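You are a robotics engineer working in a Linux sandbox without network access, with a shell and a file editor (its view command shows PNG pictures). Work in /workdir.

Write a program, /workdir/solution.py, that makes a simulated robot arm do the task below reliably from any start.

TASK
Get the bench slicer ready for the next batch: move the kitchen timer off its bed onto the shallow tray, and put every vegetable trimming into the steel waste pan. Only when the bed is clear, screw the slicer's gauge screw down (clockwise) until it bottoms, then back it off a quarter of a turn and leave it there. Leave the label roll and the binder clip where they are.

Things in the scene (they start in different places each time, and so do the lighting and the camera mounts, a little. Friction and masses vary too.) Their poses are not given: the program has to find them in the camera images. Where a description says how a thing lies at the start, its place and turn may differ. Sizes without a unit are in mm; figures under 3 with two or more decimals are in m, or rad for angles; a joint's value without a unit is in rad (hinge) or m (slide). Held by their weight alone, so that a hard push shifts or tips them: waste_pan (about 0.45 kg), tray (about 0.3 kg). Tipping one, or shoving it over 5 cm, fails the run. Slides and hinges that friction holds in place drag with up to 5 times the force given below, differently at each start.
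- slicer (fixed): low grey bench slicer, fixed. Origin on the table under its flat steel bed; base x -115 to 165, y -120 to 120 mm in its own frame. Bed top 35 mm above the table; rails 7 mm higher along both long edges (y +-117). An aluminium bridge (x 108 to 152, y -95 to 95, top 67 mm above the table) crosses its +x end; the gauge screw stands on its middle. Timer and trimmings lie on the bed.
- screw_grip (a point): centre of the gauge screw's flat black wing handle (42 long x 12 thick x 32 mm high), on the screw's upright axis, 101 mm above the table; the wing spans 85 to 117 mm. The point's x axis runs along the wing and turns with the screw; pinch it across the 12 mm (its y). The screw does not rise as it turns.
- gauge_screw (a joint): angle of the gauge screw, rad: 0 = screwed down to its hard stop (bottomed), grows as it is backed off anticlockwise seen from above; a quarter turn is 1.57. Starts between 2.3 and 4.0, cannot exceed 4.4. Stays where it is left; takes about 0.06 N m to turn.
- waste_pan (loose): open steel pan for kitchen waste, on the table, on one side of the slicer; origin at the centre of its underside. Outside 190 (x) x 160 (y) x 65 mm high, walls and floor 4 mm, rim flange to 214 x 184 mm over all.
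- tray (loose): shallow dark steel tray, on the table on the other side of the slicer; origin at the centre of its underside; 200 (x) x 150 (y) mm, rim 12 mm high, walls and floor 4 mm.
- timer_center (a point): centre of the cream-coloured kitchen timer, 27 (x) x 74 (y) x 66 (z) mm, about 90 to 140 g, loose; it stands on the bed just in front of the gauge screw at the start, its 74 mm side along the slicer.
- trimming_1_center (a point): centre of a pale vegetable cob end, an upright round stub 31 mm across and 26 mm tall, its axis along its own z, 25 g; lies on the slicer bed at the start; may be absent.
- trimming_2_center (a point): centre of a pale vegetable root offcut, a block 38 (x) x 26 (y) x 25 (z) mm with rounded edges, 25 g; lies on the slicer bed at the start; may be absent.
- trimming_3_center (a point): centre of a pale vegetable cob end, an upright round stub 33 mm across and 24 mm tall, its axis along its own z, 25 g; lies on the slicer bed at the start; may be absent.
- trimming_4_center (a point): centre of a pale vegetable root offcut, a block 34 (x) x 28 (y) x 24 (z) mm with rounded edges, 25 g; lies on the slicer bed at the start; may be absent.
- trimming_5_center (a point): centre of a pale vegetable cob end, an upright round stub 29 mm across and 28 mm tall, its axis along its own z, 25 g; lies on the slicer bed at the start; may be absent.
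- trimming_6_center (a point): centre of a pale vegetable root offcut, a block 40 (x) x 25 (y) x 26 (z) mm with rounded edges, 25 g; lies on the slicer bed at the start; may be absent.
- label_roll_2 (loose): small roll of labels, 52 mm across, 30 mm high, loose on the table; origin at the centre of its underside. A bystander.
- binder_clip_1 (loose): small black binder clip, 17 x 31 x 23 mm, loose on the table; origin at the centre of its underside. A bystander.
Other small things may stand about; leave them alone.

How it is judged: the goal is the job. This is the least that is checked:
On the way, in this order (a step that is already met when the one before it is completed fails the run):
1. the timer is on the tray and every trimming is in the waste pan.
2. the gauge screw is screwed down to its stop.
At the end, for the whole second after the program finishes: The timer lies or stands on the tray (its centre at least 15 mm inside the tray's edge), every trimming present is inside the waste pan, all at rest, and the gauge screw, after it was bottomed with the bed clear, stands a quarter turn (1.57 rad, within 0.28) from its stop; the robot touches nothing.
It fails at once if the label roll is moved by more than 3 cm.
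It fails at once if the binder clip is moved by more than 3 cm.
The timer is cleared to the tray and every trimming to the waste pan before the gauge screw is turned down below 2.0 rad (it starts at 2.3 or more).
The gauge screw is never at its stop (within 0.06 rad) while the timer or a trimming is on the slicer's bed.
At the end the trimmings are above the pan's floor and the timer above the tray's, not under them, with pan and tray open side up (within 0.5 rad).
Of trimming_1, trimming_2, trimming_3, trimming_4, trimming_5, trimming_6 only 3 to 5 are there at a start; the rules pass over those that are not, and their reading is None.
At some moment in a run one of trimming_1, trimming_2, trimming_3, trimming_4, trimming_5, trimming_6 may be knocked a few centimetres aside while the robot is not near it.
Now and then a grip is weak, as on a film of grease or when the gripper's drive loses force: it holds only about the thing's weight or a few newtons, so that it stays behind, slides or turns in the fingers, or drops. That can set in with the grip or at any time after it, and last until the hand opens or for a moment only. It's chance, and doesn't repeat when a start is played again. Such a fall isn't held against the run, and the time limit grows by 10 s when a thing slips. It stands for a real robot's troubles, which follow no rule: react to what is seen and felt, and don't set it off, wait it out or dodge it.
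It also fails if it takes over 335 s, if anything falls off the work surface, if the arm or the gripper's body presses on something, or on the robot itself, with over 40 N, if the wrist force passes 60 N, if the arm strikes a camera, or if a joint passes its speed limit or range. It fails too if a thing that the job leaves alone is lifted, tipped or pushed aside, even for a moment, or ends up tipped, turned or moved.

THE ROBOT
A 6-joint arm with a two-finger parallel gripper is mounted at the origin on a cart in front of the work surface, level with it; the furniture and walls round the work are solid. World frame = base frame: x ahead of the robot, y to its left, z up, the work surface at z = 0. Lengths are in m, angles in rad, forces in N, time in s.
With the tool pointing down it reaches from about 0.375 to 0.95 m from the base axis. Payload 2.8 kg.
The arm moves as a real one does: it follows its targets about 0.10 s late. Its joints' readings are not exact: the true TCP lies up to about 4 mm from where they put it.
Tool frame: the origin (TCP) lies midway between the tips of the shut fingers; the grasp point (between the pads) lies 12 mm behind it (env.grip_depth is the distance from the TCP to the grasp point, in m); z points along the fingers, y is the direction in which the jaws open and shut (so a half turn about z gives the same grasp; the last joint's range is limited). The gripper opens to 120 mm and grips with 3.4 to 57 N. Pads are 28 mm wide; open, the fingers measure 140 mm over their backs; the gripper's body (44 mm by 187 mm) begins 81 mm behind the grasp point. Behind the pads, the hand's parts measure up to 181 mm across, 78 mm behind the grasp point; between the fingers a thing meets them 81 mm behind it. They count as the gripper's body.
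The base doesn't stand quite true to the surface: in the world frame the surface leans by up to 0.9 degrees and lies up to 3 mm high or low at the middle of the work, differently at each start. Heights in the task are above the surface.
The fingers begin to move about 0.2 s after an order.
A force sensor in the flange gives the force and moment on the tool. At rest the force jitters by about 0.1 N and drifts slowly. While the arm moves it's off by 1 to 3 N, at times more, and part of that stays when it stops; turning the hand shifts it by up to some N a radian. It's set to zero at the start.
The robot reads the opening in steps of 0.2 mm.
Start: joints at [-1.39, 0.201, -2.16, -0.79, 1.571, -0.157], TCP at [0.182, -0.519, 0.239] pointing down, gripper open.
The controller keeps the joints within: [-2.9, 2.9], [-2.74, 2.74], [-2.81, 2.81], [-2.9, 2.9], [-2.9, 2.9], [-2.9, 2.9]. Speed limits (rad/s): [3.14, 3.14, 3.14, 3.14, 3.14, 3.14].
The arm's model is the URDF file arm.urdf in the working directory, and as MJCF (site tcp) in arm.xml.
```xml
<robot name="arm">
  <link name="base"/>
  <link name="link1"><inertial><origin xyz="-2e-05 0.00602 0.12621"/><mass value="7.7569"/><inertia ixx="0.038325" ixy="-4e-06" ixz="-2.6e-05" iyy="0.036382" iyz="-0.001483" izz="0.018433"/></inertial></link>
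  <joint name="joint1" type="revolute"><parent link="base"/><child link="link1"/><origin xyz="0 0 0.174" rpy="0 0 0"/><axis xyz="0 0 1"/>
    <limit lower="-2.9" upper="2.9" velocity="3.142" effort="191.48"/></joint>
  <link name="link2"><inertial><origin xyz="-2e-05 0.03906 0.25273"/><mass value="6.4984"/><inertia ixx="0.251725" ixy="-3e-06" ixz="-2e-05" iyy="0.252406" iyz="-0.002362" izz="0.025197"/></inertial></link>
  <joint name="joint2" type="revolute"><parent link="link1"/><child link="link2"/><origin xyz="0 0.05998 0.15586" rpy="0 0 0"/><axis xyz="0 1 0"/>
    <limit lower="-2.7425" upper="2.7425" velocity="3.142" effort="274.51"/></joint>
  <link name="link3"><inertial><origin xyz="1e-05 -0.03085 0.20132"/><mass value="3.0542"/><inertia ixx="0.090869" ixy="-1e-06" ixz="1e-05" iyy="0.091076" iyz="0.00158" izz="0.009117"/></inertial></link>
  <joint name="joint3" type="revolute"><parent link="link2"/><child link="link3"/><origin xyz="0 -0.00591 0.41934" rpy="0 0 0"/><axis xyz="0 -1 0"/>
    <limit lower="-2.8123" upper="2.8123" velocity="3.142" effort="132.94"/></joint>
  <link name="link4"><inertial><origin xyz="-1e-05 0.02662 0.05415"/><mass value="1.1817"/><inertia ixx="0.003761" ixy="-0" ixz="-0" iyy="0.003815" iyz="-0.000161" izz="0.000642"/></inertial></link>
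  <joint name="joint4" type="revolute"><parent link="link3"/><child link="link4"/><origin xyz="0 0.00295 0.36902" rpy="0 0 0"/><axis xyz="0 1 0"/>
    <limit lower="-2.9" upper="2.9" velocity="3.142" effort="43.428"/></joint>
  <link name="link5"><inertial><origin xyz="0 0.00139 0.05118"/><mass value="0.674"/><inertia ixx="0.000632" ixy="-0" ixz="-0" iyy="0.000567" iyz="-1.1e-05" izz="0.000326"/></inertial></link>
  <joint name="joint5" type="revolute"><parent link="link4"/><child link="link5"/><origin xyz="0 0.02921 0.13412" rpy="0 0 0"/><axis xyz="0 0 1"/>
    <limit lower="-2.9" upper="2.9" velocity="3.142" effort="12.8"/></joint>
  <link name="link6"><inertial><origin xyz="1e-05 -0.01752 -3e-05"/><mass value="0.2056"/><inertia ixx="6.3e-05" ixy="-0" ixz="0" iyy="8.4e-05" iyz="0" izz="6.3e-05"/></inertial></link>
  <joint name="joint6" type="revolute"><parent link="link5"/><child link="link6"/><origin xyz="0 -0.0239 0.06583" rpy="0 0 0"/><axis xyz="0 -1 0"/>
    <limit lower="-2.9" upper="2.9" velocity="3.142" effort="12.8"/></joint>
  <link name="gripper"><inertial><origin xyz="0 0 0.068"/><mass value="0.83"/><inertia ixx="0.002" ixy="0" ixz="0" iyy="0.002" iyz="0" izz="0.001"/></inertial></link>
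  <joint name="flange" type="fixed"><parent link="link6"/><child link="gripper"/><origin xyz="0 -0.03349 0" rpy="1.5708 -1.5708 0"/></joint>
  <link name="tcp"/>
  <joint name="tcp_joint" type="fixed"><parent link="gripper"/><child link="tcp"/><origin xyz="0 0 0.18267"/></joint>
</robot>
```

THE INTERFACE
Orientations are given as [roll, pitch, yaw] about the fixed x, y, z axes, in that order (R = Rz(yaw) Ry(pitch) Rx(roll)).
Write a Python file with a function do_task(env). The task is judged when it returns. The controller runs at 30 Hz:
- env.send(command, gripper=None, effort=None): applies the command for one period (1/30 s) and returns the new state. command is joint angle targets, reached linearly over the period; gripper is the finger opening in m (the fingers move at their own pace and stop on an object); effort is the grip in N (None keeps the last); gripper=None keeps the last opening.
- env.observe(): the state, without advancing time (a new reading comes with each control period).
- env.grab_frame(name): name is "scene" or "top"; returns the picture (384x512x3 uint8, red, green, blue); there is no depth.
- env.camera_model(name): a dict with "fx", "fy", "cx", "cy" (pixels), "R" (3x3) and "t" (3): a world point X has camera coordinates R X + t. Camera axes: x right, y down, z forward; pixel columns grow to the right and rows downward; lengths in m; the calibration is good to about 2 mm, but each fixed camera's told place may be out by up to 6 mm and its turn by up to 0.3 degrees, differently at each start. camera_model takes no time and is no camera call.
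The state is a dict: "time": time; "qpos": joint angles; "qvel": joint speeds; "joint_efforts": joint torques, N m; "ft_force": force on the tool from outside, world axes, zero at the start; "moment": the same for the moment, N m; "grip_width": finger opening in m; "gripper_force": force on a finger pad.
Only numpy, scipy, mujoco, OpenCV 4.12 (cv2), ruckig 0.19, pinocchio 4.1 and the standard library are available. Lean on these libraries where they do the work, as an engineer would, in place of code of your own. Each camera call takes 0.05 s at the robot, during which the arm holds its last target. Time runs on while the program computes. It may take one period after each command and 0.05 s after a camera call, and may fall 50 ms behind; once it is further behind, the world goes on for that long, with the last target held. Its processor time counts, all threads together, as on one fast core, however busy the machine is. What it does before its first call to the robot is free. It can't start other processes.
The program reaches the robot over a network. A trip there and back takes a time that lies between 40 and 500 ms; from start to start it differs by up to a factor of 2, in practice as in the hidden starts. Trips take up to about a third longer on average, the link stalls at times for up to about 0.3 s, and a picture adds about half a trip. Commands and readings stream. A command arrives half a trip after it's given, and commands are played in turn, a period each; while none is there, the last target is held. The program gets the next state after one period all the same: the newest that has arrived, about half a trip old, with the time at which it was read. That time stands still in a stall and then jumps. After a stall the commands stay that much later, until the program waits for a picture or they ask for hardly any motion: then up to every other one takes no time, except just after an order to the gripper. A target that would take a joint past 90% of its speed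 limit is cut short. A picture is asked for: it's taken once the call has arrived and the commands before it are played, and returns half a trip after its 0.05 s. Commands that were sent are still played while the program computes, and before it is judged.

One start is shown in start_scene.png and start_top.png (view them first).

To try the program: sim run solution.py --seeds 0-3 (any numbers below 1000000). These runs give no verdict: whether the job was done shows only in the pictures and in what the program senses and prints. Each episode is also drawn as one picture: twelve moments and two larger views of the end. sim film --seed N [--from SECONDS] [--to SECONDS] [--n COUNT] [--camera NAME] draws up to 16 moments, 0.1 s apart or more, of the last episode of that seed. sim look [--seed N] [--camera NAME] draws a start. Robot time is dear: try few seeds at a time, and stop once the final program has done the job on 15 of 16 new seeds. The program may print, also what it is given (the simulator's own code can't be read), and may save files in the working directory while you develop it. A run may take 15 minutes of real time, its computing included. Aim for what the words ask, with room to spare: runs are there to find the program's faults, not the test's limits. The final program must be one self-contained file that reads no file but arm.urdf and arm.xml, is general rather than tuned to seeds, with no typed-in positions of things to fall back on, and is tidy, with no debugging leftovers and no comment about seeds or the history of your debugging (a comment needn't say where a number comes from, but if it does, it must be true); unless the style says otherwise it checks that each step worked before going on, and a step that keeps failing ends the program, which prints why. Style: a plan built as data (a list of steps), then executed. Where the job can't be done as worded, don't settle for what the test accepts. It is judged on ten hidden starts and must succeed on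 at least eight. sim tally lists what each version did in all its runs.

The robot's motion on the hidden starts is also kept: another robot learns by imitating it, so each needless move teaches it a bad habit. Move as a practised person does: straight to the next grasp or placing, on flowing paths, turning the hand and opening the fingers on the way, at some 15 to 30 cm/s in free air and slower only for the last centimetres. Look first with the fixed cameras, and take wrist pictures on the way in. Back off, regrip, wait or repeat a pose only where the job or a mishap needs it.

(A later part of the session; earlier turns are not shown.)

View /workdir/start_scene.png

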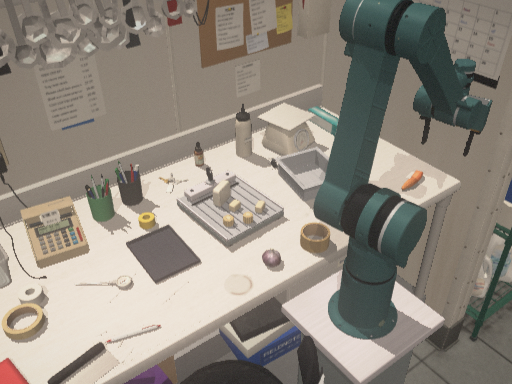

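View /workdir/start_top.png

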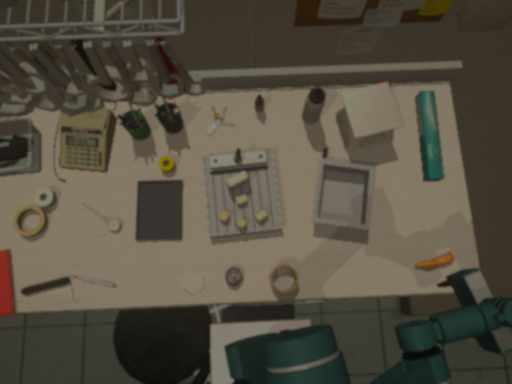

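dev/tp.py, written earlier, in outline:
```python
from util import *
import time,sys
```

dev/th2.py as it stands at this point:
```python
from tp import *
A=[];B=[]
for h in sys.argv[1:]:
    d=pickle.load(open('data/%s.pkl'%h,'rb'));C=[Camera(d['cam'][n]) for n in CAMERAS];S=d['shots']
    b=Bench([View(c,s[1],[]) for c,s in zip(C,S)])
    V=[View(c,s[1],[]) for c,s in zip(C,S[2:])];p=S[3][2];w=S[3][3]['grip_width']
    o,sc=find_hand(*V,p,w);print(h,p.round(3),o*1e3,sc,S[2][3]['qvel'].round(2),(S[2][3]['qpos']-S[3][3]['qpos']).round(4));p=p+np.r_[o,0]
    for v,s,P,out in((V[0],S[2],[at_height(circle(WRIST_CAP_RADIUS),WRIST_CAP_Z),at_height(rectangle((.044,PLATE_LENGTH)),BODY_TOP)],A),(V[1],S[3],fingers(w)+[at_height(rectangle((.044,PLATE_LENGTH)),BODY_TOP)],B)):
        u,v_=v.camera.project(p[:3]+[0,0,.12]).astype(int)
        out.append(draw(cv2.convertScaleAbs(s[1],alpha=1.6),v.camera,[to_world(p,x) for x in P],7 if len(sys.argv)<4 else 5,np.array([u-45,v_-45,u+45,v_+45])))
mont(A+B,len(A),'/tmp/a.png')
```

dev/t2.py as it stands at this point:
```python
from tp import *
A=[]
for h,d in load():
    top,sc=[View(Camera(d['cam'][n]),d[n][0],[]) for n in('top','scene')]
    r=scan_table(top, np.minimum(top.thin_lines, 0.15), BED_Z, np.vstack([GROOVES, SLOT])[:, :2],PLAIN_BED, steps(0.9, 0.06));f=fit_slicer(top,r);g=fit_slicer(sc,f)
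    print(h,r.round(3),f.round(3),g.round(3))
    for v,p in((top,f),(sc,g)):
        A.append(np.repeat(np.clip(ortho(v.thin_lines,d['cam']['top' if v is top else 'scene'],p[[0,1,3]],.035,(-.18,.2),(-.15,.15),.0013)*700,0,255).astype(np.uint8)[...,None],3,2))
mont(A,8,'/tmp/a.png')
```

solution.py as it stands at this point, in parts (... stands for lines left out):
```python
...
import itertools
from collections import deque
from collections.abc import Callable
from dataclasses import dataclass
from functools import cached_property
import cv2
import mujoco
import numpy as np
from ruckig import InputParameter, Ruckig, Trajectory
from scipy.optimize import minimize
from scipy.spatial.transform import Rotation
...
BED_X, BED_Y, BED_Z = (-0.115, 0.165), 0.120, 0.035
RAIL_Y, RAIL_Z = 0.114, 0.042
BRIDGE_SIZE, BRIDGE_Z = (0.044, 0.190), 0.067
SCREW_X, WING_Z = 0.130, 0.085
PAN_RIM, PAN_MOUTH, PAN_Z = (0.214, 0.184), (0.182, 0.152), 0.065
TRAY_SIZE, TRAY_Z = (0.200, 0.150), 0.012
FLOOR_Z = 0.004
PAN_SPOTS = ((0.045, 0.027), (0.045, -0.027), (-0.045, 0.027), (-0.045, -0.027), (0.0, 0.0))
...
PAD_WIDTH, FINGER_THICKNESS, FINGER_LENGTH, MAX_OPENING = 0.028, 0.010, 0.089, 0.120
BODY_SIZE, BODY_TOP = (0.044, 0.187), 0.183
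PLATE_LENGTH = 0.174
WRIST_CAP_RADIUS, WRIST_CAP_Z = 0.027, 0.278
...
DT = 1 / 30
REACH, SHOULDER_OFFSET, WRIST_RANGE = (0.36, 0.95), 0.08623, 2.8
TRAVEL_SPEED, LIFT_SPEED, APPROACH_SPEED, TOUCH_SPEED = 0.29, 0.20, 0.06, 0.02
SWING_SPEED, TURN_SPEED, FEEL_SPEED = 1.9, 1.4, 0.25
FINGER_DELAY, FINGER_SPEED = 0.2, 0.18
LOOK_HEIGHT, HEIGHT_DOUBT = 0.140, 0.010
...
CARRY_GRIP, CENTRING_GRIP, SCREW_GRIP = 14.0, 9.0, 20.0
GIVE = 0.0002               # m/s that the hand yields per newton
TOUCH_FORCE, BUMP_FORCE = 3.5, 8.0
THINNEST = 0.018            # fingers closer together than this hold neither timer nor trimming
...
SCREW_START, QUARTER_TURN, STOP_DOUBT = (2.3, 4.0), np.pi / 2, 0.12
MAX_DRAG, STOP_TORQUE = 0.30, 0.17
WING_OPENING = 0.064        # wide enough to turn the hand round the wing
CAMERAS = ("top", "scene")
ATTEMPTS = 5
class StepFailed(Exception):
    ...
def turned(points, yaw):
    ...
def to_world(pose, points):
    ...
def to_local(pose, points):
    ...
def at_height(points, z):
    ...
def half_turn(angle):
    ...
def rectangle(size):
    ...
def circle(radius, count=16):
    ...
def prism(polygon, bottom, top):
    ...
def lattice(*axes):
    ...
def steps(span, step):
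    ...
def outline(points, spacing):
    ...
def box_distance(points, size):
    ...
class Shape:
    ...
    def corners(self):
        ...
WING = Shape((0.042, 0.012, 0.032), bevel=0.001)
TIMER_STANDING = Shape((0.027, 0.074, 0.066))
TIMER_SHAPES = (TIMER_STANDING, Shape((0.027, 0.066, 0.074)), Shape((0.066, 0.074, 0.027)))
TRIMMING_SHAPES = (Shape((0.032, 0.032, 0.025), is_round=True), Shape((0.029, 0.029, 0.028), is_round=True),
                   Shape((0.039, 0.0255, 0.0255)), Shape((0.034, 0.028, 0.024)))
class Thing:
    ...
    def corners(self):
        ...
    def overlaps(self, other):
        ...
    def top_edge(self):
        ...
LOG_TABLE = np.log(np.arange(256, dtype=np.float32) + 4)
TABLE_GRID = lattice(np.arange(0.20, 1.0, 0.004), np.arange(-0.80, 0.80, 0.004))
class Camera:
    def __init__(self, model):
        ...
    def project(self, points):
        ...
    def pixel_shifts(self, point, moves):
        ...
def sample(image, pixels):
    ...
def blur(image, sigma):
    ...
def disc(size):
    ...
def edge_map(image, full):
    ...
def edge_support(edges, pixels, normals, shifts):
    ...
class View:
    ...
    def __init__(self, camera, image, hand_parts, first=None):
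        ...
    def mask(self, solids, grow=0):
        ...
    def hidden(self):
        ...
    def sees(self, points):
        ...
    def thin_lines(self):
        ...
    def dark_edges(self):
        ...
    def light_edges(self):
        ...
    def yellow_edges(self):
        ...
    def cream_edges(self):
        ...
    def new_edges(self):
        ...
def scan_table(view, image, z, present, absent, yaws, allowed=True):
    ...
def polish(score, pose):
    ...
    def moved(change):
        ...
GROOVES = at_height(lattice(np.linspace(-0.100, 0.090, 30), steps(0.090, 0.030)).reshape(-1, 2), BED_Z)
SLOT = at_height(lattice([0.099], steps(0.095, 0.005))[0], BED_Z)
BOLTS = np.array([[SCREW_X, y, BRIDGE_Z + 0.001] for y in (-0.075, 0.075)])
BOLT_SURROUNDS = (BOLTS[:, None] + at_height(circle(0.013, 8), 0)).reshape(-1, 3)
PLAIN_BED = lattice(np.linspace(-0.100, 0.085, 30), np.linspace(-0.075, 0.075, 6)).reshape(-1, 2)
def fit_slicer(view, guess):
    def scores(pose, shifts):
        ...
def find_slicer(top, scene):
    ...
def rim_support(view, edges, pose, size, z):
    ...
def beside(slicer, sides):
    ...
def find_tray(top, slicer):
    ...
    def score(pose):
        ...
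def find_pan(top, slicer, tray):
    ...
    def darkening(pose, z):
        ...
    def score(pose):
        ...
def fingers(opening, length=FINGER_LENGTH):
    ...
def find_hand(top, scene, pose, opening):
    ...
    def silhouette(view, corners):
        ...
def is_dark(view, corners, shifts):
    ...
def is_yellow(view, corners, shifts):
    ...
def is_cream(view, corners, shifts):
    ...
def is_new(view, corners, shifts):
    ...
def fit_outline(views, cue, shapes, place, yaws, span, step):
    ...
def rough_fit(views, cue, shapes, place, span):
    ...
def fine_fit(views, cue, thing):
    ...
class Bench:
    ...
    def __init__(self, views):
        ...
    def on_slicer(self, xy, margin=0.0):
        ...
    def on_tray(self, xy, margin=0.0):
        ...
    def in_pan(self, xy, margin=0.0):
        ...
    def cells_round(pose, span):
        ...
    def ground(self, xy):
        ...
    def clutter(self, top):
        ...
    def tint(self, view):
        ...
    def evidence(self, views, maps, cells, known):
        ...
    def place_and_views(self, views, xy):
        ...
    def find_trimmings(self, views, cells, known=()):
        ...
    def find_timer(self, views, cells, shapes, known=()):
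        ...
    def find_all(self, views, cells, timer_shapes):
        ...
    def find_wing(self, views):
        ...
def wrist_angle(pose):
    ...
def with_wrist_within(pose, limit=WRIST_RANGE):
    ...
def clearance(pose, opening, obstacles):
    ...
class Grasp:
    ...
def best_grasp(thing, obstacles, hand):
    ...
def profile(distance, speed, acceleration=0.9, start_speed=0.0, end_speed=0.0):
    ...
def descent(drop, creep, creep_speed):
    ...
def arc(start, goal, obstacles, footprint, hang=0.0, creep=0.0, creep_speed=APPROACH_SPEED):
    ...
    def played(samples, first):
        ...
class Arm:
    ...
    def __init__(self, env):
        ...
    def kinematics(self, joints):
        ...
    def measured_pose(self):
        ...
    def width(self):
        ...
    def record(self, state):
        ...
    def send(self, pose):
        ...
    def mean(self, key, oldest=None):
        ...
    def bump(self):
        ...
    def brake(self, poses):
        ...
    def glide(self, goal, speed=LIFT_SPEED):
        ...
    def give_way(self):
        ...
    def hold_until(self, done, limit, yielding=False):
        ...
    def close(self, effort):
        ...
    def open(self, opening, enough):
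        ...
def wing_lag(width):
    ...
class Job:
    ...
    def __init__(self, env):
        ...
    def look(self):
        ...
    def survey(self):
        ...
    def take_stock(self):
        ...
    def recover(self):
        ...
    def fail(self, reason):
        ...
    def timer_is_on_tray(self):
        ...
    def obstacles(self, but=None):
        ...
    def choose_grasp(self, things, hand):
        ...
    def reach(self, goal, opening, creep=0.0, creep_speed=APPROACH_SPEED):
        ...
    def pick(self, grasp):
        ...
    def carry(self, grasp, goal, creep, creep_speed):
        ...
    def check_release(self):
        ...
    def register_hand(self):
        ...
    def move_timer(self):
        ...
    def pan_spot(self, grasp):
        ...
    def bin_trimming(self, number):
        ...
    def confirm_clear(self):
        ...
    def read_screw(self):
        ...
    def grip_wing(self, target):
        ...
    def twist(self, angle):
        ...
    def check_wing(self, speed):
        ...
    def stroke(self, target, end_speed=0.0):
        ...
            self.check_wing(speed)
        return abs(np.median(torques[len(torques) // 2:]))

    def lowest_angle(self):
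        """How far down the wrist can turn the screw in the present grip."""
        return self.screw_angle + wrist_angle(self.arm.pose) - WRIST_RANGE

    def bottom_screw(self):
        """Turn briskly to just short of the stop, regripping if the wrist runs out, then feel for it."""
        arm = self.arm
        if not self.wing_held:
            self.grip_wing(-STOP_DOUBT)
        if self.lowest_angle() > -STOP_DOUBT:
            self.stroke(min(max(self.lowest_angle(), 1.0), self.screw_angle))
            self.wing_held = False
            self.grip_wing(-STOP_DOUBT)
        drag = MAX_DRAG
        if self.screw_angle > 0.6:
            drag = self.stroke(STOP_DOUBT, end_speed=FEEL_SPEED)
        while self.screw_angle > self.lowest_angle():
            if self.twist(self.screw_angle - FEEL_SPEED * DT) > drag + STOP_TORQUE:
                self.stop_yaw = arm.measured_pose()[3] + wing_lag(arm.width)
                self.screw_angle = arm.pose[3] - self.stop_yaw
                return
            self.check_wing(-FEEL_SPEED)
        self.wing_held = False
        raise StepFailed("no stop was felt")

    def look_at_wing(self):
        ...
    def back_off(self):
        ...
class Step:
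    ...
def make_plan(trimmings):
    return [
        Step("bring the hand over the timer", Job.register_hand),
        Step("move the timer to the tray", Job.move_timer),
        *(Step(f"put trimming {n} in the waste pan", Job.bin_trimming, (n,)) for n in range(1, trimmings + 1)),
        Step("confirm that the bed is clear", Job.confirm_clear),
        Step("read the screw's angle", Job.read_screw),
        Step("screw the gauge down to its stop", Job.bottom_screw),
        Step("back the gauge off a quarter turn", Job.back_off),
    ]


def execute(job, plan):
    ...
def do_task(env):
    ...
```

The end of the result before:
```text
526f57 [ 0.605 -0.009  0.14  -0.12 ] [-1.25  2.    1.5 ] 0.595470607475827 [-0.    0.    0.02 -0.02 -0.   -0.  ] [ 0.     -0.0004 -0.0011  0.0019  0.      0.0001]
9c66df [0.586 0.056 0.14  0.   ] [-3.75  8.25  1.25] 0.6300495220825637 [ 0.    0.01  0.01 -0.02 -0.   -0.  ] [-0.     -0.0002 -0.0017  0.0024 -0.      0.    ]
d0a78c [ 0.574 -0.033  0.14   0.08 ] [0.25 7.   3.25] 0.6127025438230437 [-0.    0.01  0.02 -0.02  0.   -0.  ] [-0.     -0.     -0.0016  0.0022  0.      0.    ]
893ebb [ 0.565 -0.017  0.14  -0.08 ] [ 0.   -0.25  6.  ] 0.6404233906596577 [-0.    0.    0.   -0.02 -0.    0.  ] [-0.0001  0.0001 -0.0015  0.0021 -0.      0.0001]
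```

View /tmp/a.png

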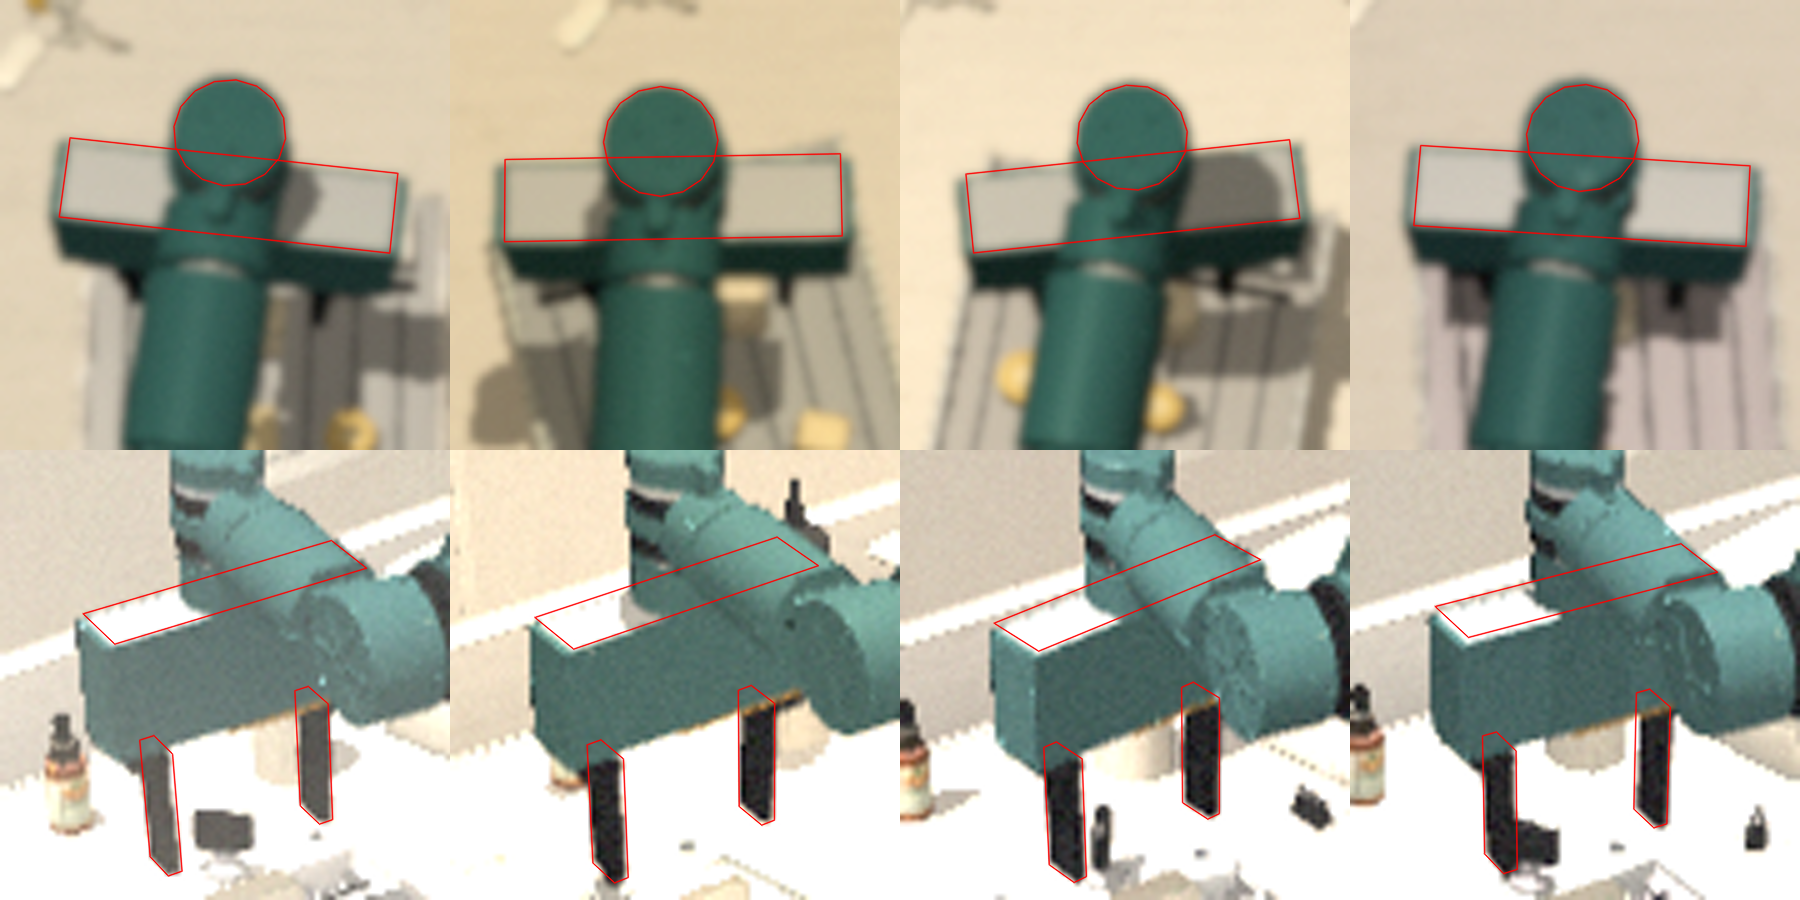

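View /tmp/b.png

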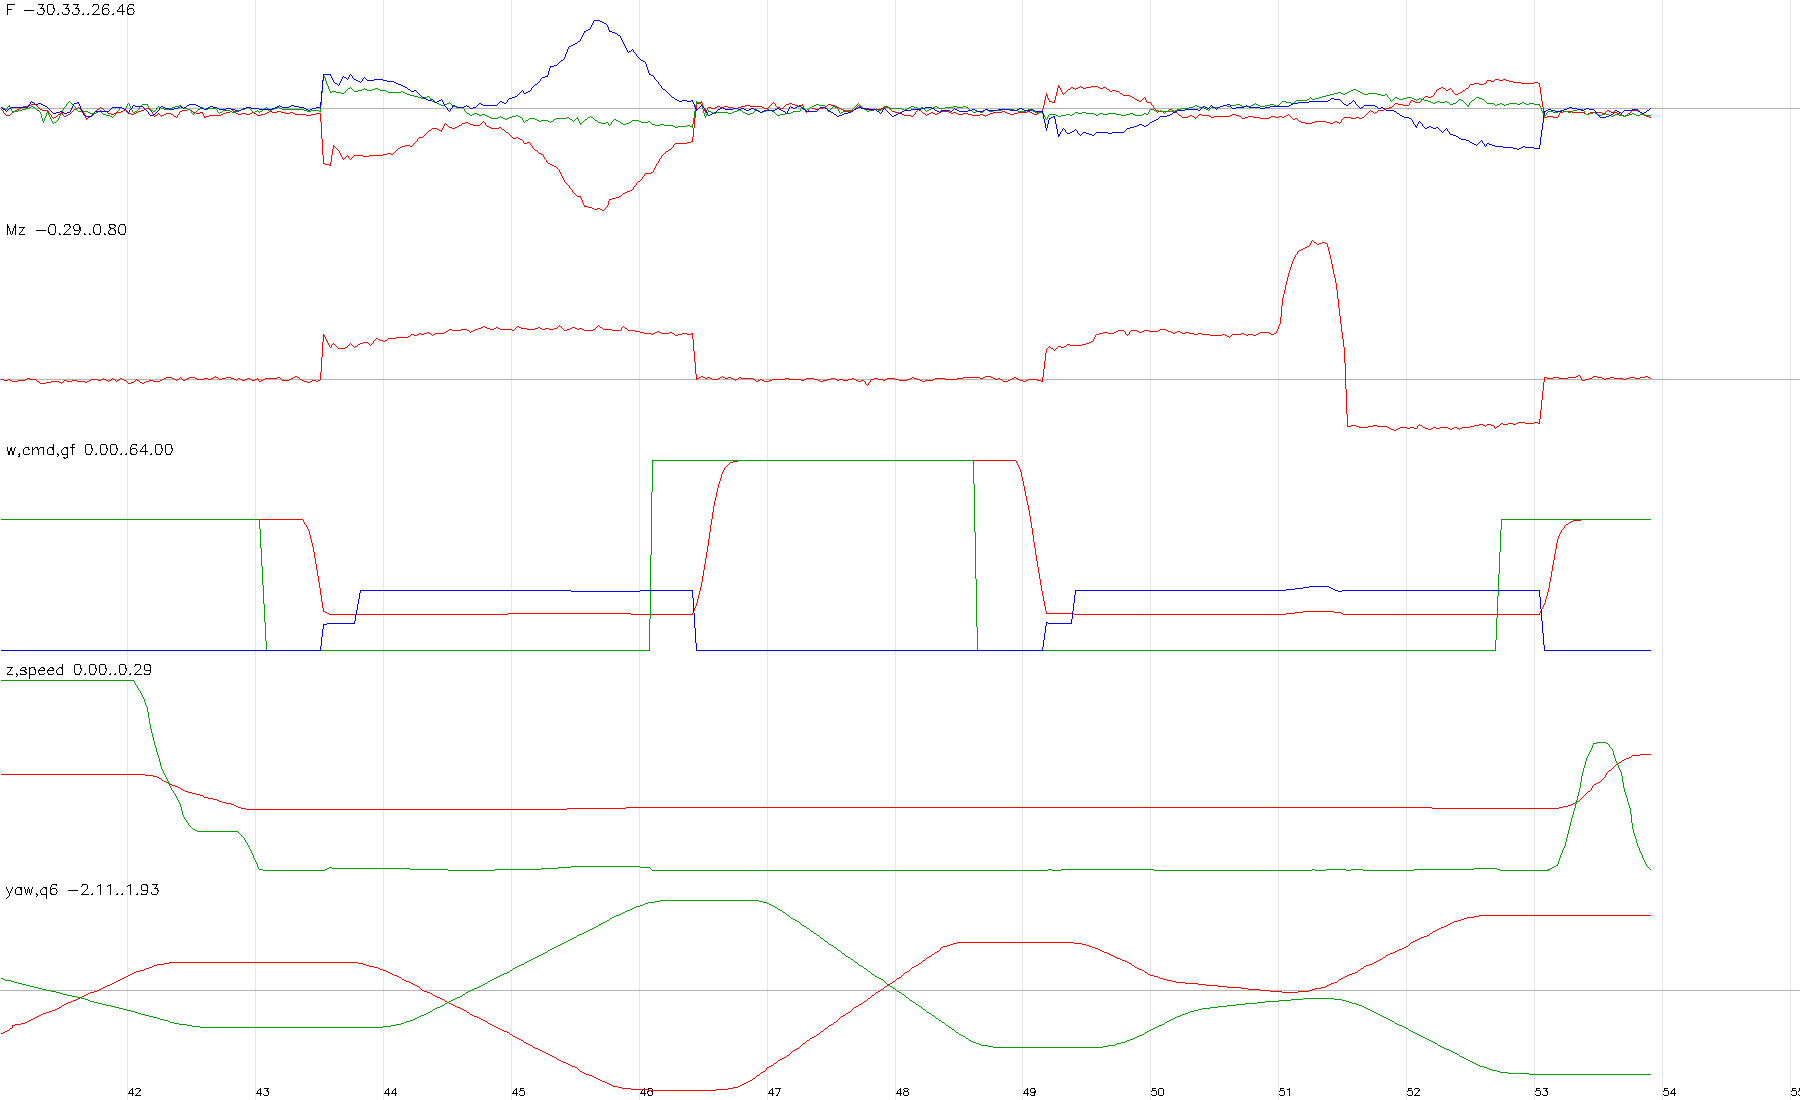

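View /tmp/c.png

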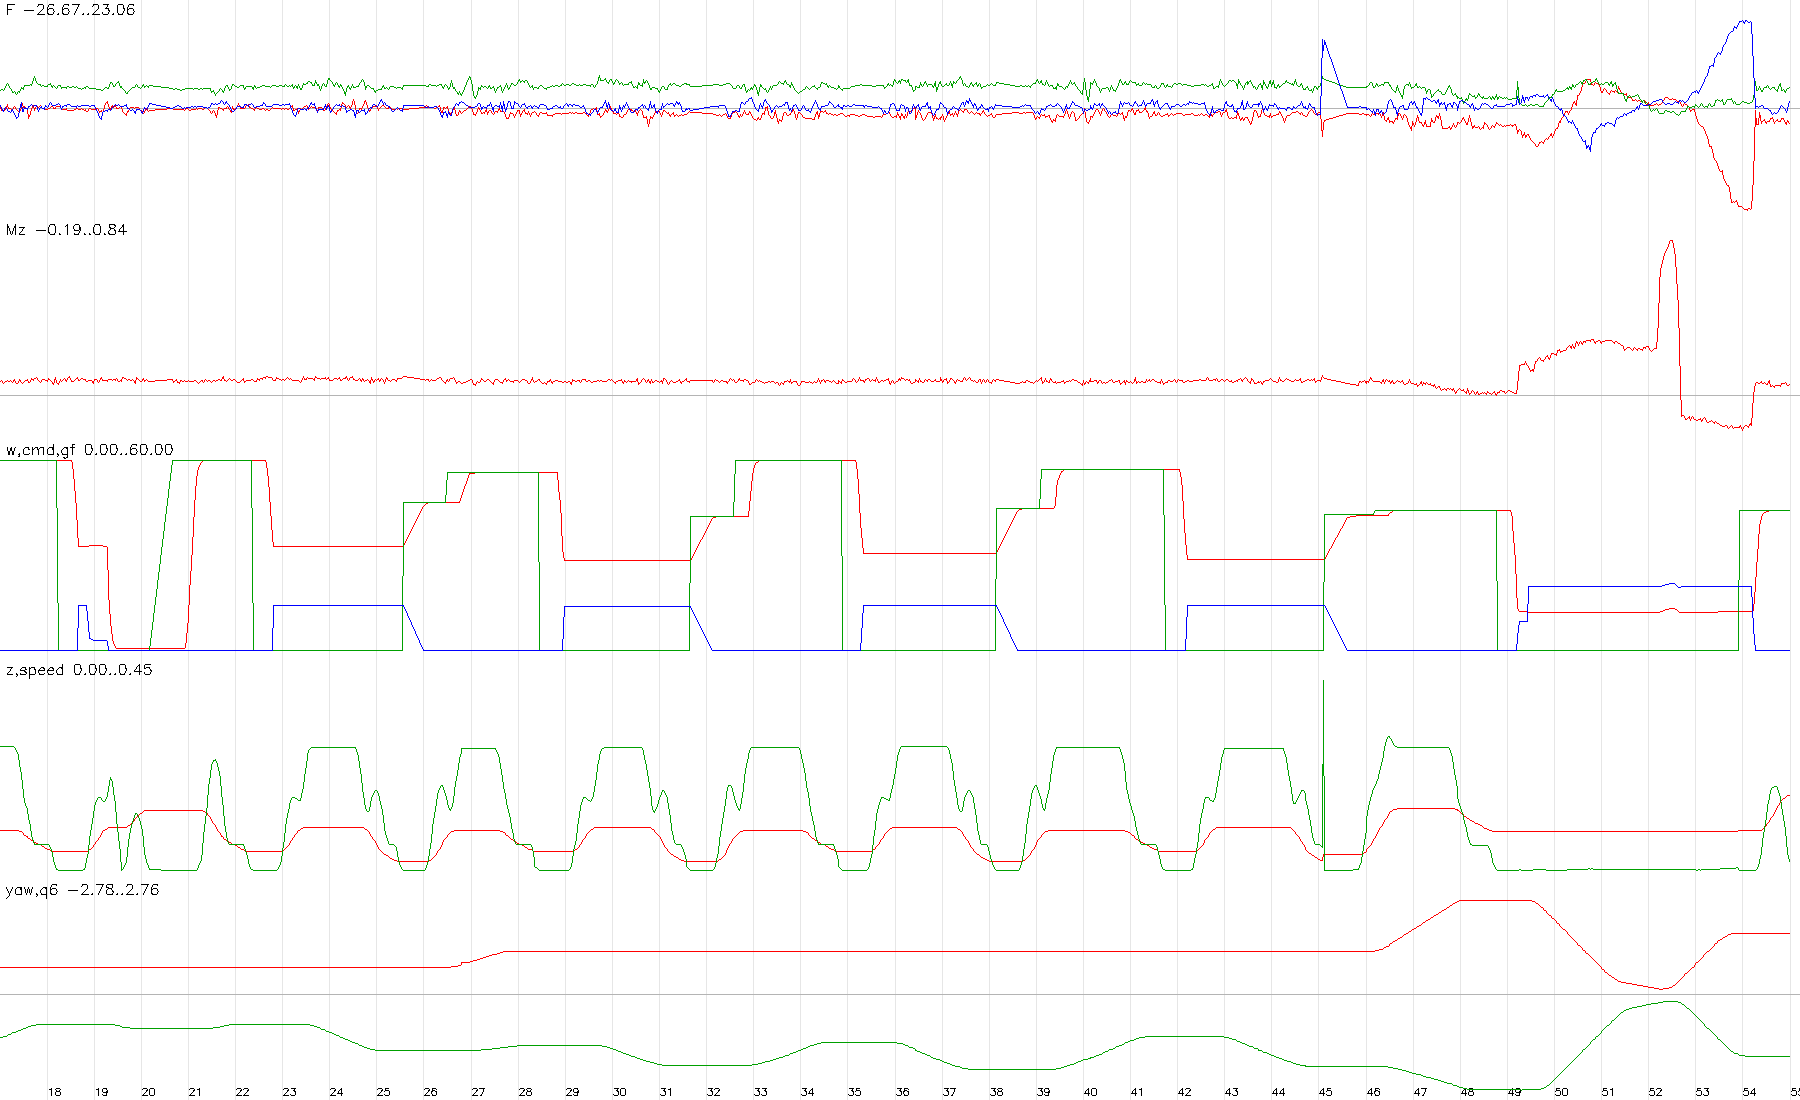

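```bash
cd /workdir/dev; cat > fs.py <<'E'
from tp import *
from scipy.optimize import least_squares
for h in sys.argv[1:]:
    d=pickle.load(open('data/%s.pkl'%h,'rb'));L=[l for l in d['log'] if l[3] in('bottom_screw','back_off')]
    P=np.array([l[0] for l in L]);F=np.array([l[2]['ft_force'] for l in L]);G=np.array([l[2]['gripper_force'] for l in L])>3
    yaw=np.array([l[2]['qpos'][0]-l[2]['qpos'][5] for l in L]);lag=min(range(3,16),key=lambda k:np.abs(P[:-k,3]-yaw[k:]).sum())
    P=np.roll(P,lag,0);i0=np.argmax(G);P[:,:3]=(P[:,:3]-P[i0,:3])*1e3;n=np.array([-.74,.1,.66])
    def res(x):
        o=[]
        for i in np.flatnonzero(G):
            ax=np.array([np.cos(yaw[i]),np.sin(yaw[i])])
            if not G[i-1]: r=(x[:2]-P[i,:2])@ax;z=P[i,2]
            o.append(x[2]*n@np.r_[x[:2]-r*ax-P[i,:2],z-P[i,2]]*.66-F[i,2])
        return o
    o=least_squares(res,[0,0,15.]);print(h,lag,o.x.round(1),'rms',np.std(o.fun).round(1),np.std(F[G,2]).round(1),'peak',np.linalg.norm(F[G],axis=1).max().round())
E
python3 fs.py 526f57 9c66df d0a78c 893ebb
cat > shots.py <<'E'
from tp import *
A=[]
for h in sys.argv[1:]:
    d=pickle.load(open('data/%s.pkl'%h,'rb'));S=d['shots']
    a=cv2.resize(cv2.convertScaleAbs(S[-2][1],alpha=1.6)[125:285,90:450],None,fx=1.8,fy=1.8,interpolation=cv2.INTER_CUBIC);b=cv2.resize(S[-1][1][130:250,180:310],None,fx=2.4,fy=2.4,interpolation=cv2.INTER_CUBIC)
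    cv2.putText(a,h,(5,15),0,.5,(255,0,0));A.append(np.hstack([a,b]))
mont(A,2,'/tmp/a.png')
E
python3 shots.py 526f57 9c66df d0a78c 893ebb
```

View /tmp/a.png

```text
526f57 10 [-6.6 -1.3  4.6] rms 7.2 8.1 peak 41.0
9c66df 6 [ 0.2 -3.2 19.6] rms 6.3 8.3 peak 35.0
d0a78c 9 [-2.6 -7.2  2.8] rms 11.4 12.4 peak 33.0
893ebb 7 [-3.1 -0.7 -3.1] rms 8.6 8.6 peak 40.0
```

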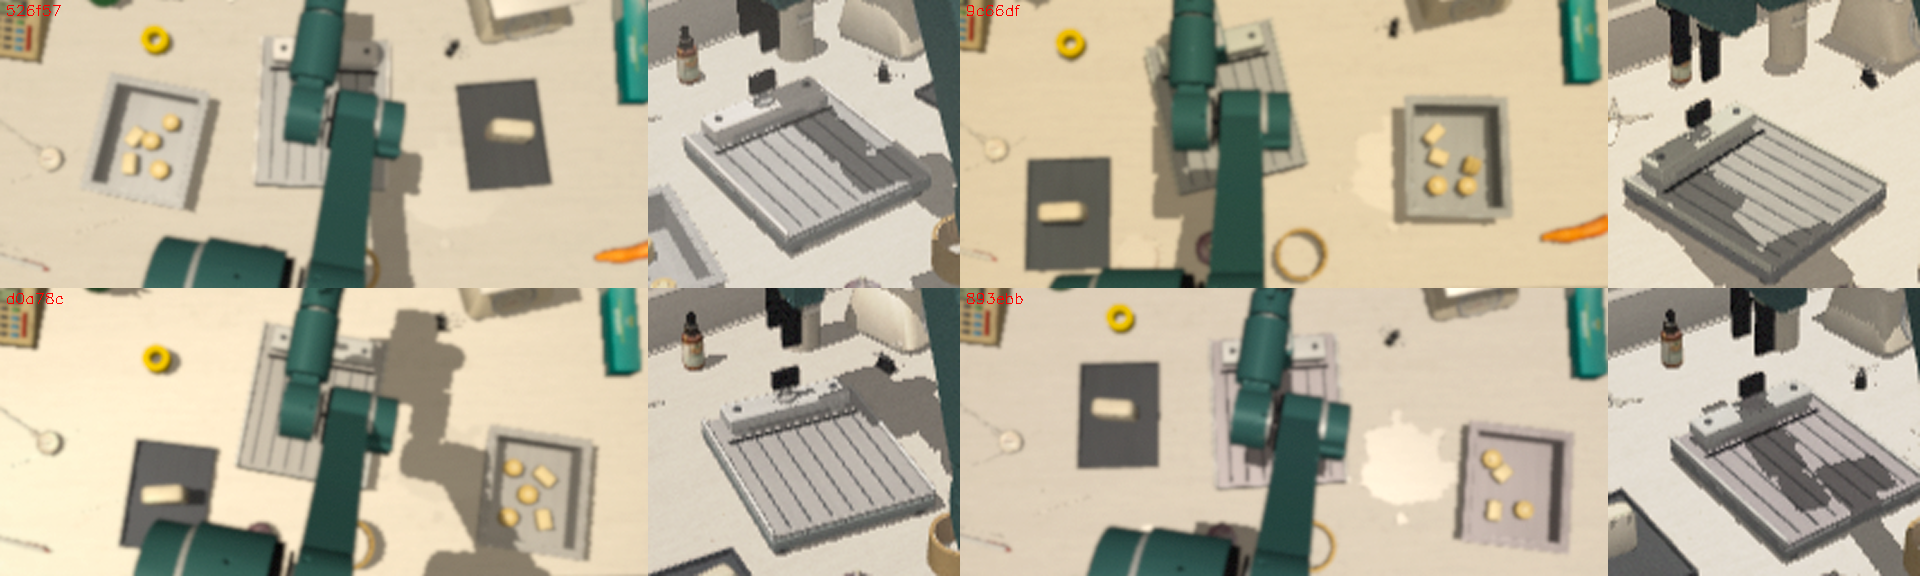

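```bash
cd /workdir/dev; cat > fs2.py <<'E'
from tp import *
m=mujoco.MjModel.from_xml_path('../arm.xml');dd=mujoco.MjData(m)
def fk(q): dd.qpos[:]=q;mujoco.mj_kinematics(m,dd);return dd.site_xpos[0].copy()
np.set_printoptions(suppress=True,linewidth=200,formatter={'float':lambda x:'%6.1f'%x})
for h in sys.argv[1:]:
    d=pickle.load(open('data/%s.pkl'%h,'rb'));L=[l for l in d['log'] if l[3] in('bottom_screw','back_off')]
    i0=np.argmax([l[2]['gripper_force']>3 for l in L])-2;z=L[i0]
    for l in L[i0:-25:7]:
        s=l[2]
        if s['gripper_force']>3: print('%.1f %5.2f'%(s['time'],s['qpos'][0]-s['qpos'][5]),(l[0]-z[0])[:3]*1e3,(fk(s['qpos'])-fk(z[2]['qpos']))*1e3,s['ft_force']-z[2]['ft_force'],(s['qpos']-z[2]['qpos'])[:5]*1e3,s['joint_efforts'][:5])
E
python3 fs2.py 893ebb d0a78c; cd ..; sim film --seed 3 --from 30 --to 52 --n 12 --camera top
```

```text
43.7  0.61 [  -0.3    0.2    0.2] [  -0.9    2.7   -0.6] [ -12.6    6.2    8.5] [   2.1   -0.6   -1.8    1.3    4.8] [   6.7  -23.1   19.5   -6.7   -0.8]
43.9  0.61 [  -0.7    0.4    0.5] [  -0.9    2.7   -0.6] [ -12.6    6.6    8.3] [   2.2   -0.6   -1.8    1.4    4.7] [   7.2  -27.7   17.2   -6.8   -0.8]
44.2  0.49 [  -1.1    0.5    0.8] [  -0.8    2.5   -0.5] [  -9.7    4.7    5.6] [   2.1   -0.4   -1.5    1.2    3.9] [   7.8  -32.4   14.7   -6.8   -0.9]
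44.4  0.21 [  -1.2    0.6    0.9] [  -0.6    1.8   -0.5] [  -4.4    2.5    1.4] [   1.6   -0.0   -1.0    0.9    2.8] [   8.2  -35.8   12.8   -6.9   -0.8]
44.6 -0.13 [  -1.2    0.6    0.9] [  -0.6    1.0   -0.5] [  -2.6   -0.7    0.7] [   1.1    0.1   -0.8    0.7    0.7] [   8.3  -36.7   12.1   -7.0   -0.8]
44.9 -0.46 [  -1.2    0.6    0.9] [  -0.8    0.1   -0.5] [  -4.5   -2.4    0.6] [   0.7    0.0   -1.0    0.9   -2.0] [   8.3  -36.6   12.1   -7.0   -0.6]
45.1 -0.76 [  -1.3    0.6    0.9] [  -1.2   -0.5   -0.6] [  -8.9   -3.5    4.2] [   0.6   -0.2   -1.4    1.3   -4.7] [   8.3  -36.7   12.1   -7.0   -0.3]
45.4 -1.11 [  -1.7    0.5    1.2] [  -1.9   -1.2   -0.7] [ -16.1   -2.4   12.5] [   0.5   -0.8   -2.3    1.9   -7.6] [   8.0  -38.2   11.3   -7.0    0.1]
45.6 -1.42 [  -2.5    0.4    1.8] [  -2.5   -1.5   -0.8] [ -27.7   -3.0   22.8] [   0.6   -1.5   -3.4    2.6   -9.7] [   7.2  -43.5    9.0   -7.1    0.4]
45.8 -1.75 [  -3.3    0.3    2.6] [  -3.5   -1.5   -0.8] [ -25.2   -2.8   22.3] [   0.5   -2.7   -5.7    2.2  -10.0] [   6.2  -47.0    9.8   -7.0    0.5]
46.0 -2.02 [  -4.2    0.2    3.3] [  -4.3   -1.2   -0.7] [ -17.9   -3.4   13.4] [   0.5   -4.0   -7.7    2.2   -9.5] [   5.0  -50.9    9.0   -6.9    0.5]
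46.3 -2.10 [  -4.3    0.2    3.3] [  -4.6   -1.1   -0.7] [  -8.9   -5.0    2.4] [   0.4   -4.5   -8.6    2.0   -8.9] [   4.1  -54.6    7.5   -6.9    0.4]
49.3  1.03 [  -4.2    0.2    3.3] [  -4.0    0.3    3.3] [   5.9   -1.4   -6.2] [  -0.8  -12.3  -12.7   -0.8    0.5] [  -9.8  -57.0    3.3   -5.7    1.0]
49.5  1.03 [  -4.0    0.1    3.1] [  -4.0    0.3    3.3] [   8.0   -0.9   -8.2] [  -0.8  -12.3  -12.7   -0.9    0.3] [ -10.1  -55.8    3.8   -5.7    1.0]
49.8  0.92 [  -3.9    0.1    3.0] [  -4.0    0.4    3.3] [   5.6   -1.5   -7.4] [  -0.8  -12.4  -12.8   -0.8    0.5] [ -10.1  -53.3    4.9   -5.7    0.9]
50.0  0.66 [  -3.8    0.1    2.9] [  -4.2    0.6    3.2] [   3.3    0.4   -4.5] [  -0.7  -12.6  -13.2   -0.6    1.1] [ -10.1  -51.5    5.7   -5.8    1.0]
50.2  0.33 [  -3.8    0.1    2.9] [  -4.3    0.9    3.2] [  -1.0    0.6   -0.9] [  -0.6  -12.8  -13.5   -0.3    2.3] [ -10.1  -50.9    6.0   -5.8    0.7]
50.5  0.18 [  -3.8    0.1    2.9] [  -4.3    1.1    3.2] [  -1.3    1.0    0.8] [  -0.6  -12.9  -13.5   -0.3    2.8] [ -10.2  -50.9    6.0   -5.8    0.6]
50.7  0.11 [  -3.8    0.1    2.9] [  -4.4    1.2    3.2] [  -1.5    1.3   -0.0] [  -0.5  -12.9  -13.6   -0.3    3.0] [ -11.1  -46.3    8.8   -5.7   -0.3]
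51.0  0.05 [  -3.8    0.1    2.9] [  -4.4    1.2    3.2] [  -0.9    1.8    0.4] [  -0.5  -13.0  -13.6   -0.3    3.2] [ -12.3  -40.7   12.1   -5.7   -1.4]
51.2  0.00 [  -3.8    0.1    2.9] [  -4.4    1.2    3.2] [  -2.3    2.9    1.6] [  -0.1  -13.0  -13.7   -0.2    1.9] [ -13.8  -35.5   15.2   -5.6   -1.5]
51.4 -0.01 [  -3.8    0.1    2.9] [  -4.5    1.1    3.2] [  -3.0    4.7    2.8] [  -0.5  -13.2  -13.8   -0.1    2.6] [ -13.4  -29.1   19.0   -5.6   -1.9]
51.6  0.14 [  -3.8    0.1    2.9] [  -4.3    1.1    3.3] [  -1.4    5.3   -0.4] [  -1.0  -13.0  -13.6   -0.3    3.9] [ -13.1  -29.3   19.0   -5.6   -1.9]
51.9  0.46 [  -3.8    0.1    2.9] [  -4.2    0.7    3.2] [   1.8    2.7   -0.8] [  -1.2  -12.8  -13.4   -0.5    3.0] [ -13.0  -29.4   18.9   -5.6   -1.9]
52.1  0.77 [  -3.8    0.1    2.9] [  -4.1    0.4    3.3] [   3.2    3.6   -4.3] [  -1.3  -12.5  -13.1   -0.8    2.2] [ -13.0  -29.4   18.9   -5.6   -1.9]
52.3  1.10 [  -3.7    0.1    2.8] [  -3.8    0.2    3.4] [   7.5    1.9   -8.1] [  -1.4  -12.3  -12.6   -1.1    1.9] [ -12.9  -29.1   19.0   -5.6   -1.9]
52.6  1.42 [  -3.5    0.2    2.6] [  -3.6    0.1    3.4] [   8.7    3.5   -9.9] [  -1.4  -12.0  -11.8   -0.7    1.6] [ -12.6  -27.1   17.7   -5.6   -1.8]
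52.8  1.58 [  -3.3    0.2    2.4] [  -3.4    0.1    3.4] [   9.5    2.1  -12.1] [  -1.4  -11.9  -11.4   -0.6    1.6] [ -12.2  -23.5   18.0   -5.7   -1.7]
53.0  1.59 [  -3.3    0.2    2.4] [  -3.4    0.1    3.4] [   9.0    1.9  -12.1] [  -1.4  -11.8  -11.3   -0.4    1.6] [ -12.1  -22.5   18.3   -5.8   -1.8]
47.3  2.50 [   0.0    0.0    0.0] [   0.0   -0.3    0.1] [  -3.3   -1.2    1.4] [  -0.2   -0.2    0.2    0.2   -0.9] [   9.6  -22.8   20.3   -6.8    0.9]
47.5  2.50 [   0.0    0.0    0.0] [   0.1   -0.3    0.1] [  -3.3   -1.2    2.0] [  -0.2   -0.1    0.3    0.3   -0.6] [   9.8  -22.9   20.6   -6.8    0.9]
47.7  2.40 [   0.0    0.0    0.0] [   0.0   -0.4    0.1] [  -3.7   -1.3    2.1] [  -0.3   -0.2    0.2    0.3   -0.7] [  10.0  -22.9   20.7   -6.8    0.9]
48.0  2.13 [  -0.0   -0.0    0.0] [  -0.1   -0.5    0.1] [  -5.4   -1.3    4.1] [  -0.3   -0.4    0.0    0.5   -1.3] [  10.0  -22.9   20.7   -6.8    0.9]
48.2  1.83 [  -0.1   -0.0    0.1] [  -0.3   -0.7    0.1] [  -8.0   -1.0    6.9] [  -0.4   -0.5   -0.3    0.6   -2.0] [   9.9  -23.1   20.6   -6.8    0.9]
48.4  1.50 [  -0.4   -0.0    0.3] [  -0.6   -0.7    0.1] [ -12.5    0.4   11.3] [  -0.3   -0.9   -0.7    1.0   -2.5] [   9.7  -24.4   20.0   -6.8    0.9]
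48.7  1.16 [  -0.9    0.0    0.8] [  -0.8   -0.7    0.1] [ -17.7    2.2   14.7] [  -0.2   -1.2   -1.2    1.4   -2.8] [   9.4  -28.3   18.3   -6.8    0.9]
48.9  0.84 [  -1.5    0.1    1.4] [  -1.0   -0.5    0.0] [ -19.7    3.0   18.6] [  -0.1   -1.5   -1.5    1.7   -2.7] [   9.2  -34.6   15.5   -6.8    0.9]
49.1  0.52 [  -2.3    0.2    2.1] [  -1.2   -0.3   -0.0] [ -21.4    4.0   20.3] [   0.0   -1.6   -1.8    1.9   -2.2] [   9.0  -43.4   11.6   -6.7    0.9]
49.4  0.21 [  -3.1    0.4    2.9] [  -1.2   -0.0   -0.0] [ -19.0    3.0   16.5] [   0.1   -1.8   -1.9    2.2   -1.5] [   8.8  -48.8    8.5   -6.6    0.9]
49.6 -0.03 [  -3.5    0.4    3.2] [  -1.4    0.2    0.1] [  -4.9    1.2    3.3] [  -0.1   -2.3   -2.9    1.6   -0.2] [   8.7  -54.6    6.7   -6.4    0.9]
49.8 -0.11 [  -3.5    0.4    3.2] [  -1.6    0.3    0.2] [  10.4   -1.3  -13.2] [  -0.3   -2.9   -3.8    1.0    0.8] [   8.2  -61.8    4.0   -6.5    0.8]
50.1 -0.17 [  -2.9    0.4    2.5] [  -1.7    0.4    0.3] [  16.5   -3.0  -21.4] [  -0.4   -3.1   -4.1    1.0    1.1] [   8.2  -64.1    3.4   -6.5    0.8]
50.3 -0.22 [  -2.3    0.3    1.7] [  -1.7    0.4    0.3] [  15.5   -2.0  -19.0] [  -0.2   -3.2   -4.1    1.0    0.7] [   8.4  -53.9    6.8   -6.8    0.8]
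50.5 -0.28 [  -1.8    0.2    1.0] [  -1.9    0.4    0.3] [  11.5   -1.6  -15.2] [  -0.1   -3.5   -4.5    1.2    0.2] [   8.6  -43.6   10.6   -7.2    0.8]
50.8 -0.24 [  -1.3    0.1    0.5] [  -1.9    0.4    0.3] [  11.6   -0.7  -15.9] [  -0.1   -3.5   -4.5    1.2    0.4] [   8.8  -35.8   13.6   -7.5    0.8]
51.0 -0.02 [  -1.0    0.1    0.0] [  -2.0    0.3    0.4] [   8.7   -1.3  -13.1] [  -0.4   -3.7   -4.7    1.1    0.5] [   9.0  -28.7   16.1   -7.8    0.8]
51.2  0.30 [  -0.7    0.1   -0.5] [  -2.0   -0.1    0.4] [   8.4   -2.6  -14.8] [  -0.7   -3.6   -4.6    1.1   -0.5] [   9.1  -23.1   18.0   -8.1    0.8]
51.5  0.62 [  -0.5   -0.0   -0.8] [  -1.8   -0.5    0.3] [   5.2   -2.6   -8.0] [  -0.8   -3.0   -4.5   -0.6   -1.5] [   9.1  -23.6   19.7   -7.5    0.8]
51.7  0.94 [  -0.4   -0.1   -1.0] [  -1.5   -0.8    0.3] [   4.5   -4.1   -5.1] [  -0.9   -2.4   -4.2   -2.0   -2.2] [   9.0  -22.5   21.1   -7.2    0.8]
51.9  1.21 [  -0.3   -0.1   -1.1] [  -1.1   -1.0    0.3] [   3.0   -3.3   -5.0] [  -0.9   -1.9   -3.4   -2.1   -2.6] [   8.8  -22.5   19.7   -7.3    0.8]
52.2  1.35 [  -0.3   -0.1   -1.1] [  -1.0   -1.0    0.3] [   3.8   -2.9   -5.7] [  -0.9   -1.6   -3.0   -2.2   -2.7] [   8.7  -22.3   19.6   -7.4    0.8]
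picture: /workdir/pics/part_0_3.png
```

View /workdir/pics/part_0_3.png

```bash
cd /workdir; sim tally; sim film --seed 0 --from 27.5 --to 37 --n 16 --camera scene
```

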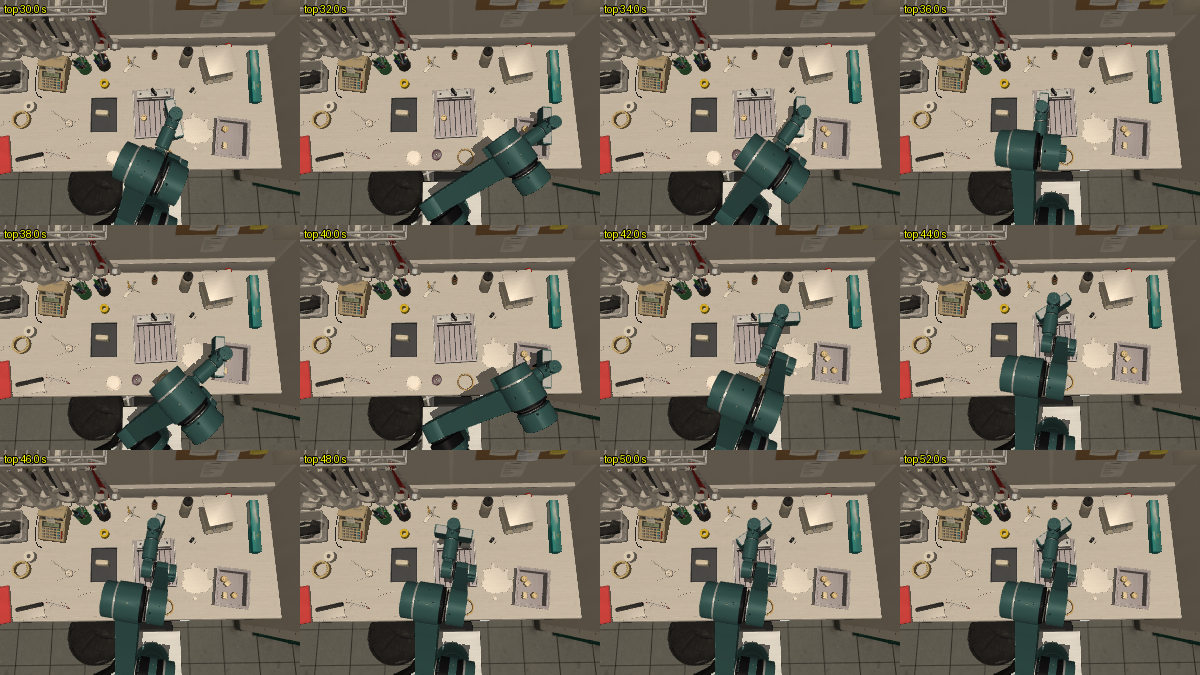

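```text
version 1, dev/cap.py: 16 runs, on seeds 0-15; peak wrist force 1 N, highest fall 0 mm, largest shift of a thing to be left alone 0 mm
version 2, dev/probe.py: 2 runs, on seeds 3-4; peak wrist force 2 N, highest fall 0 mm, largest shift of a thing to be left alone 0 mm
version 3, dev/rec.py: 2 runs, on seeds 0-1; peak wrist force 56 N, highest fall 2 mm, largest shift of a thing to be left alone 0 mm
version 4, dev/rec.py: 4 runs, on seeds 0-3; peak wrist force 43 N, highest fall 23 mm, largest shift of a thing to be left alone 0 mm
The program as it stands hasn't run.
picture: /workdir/pics/part_1_0.png
```

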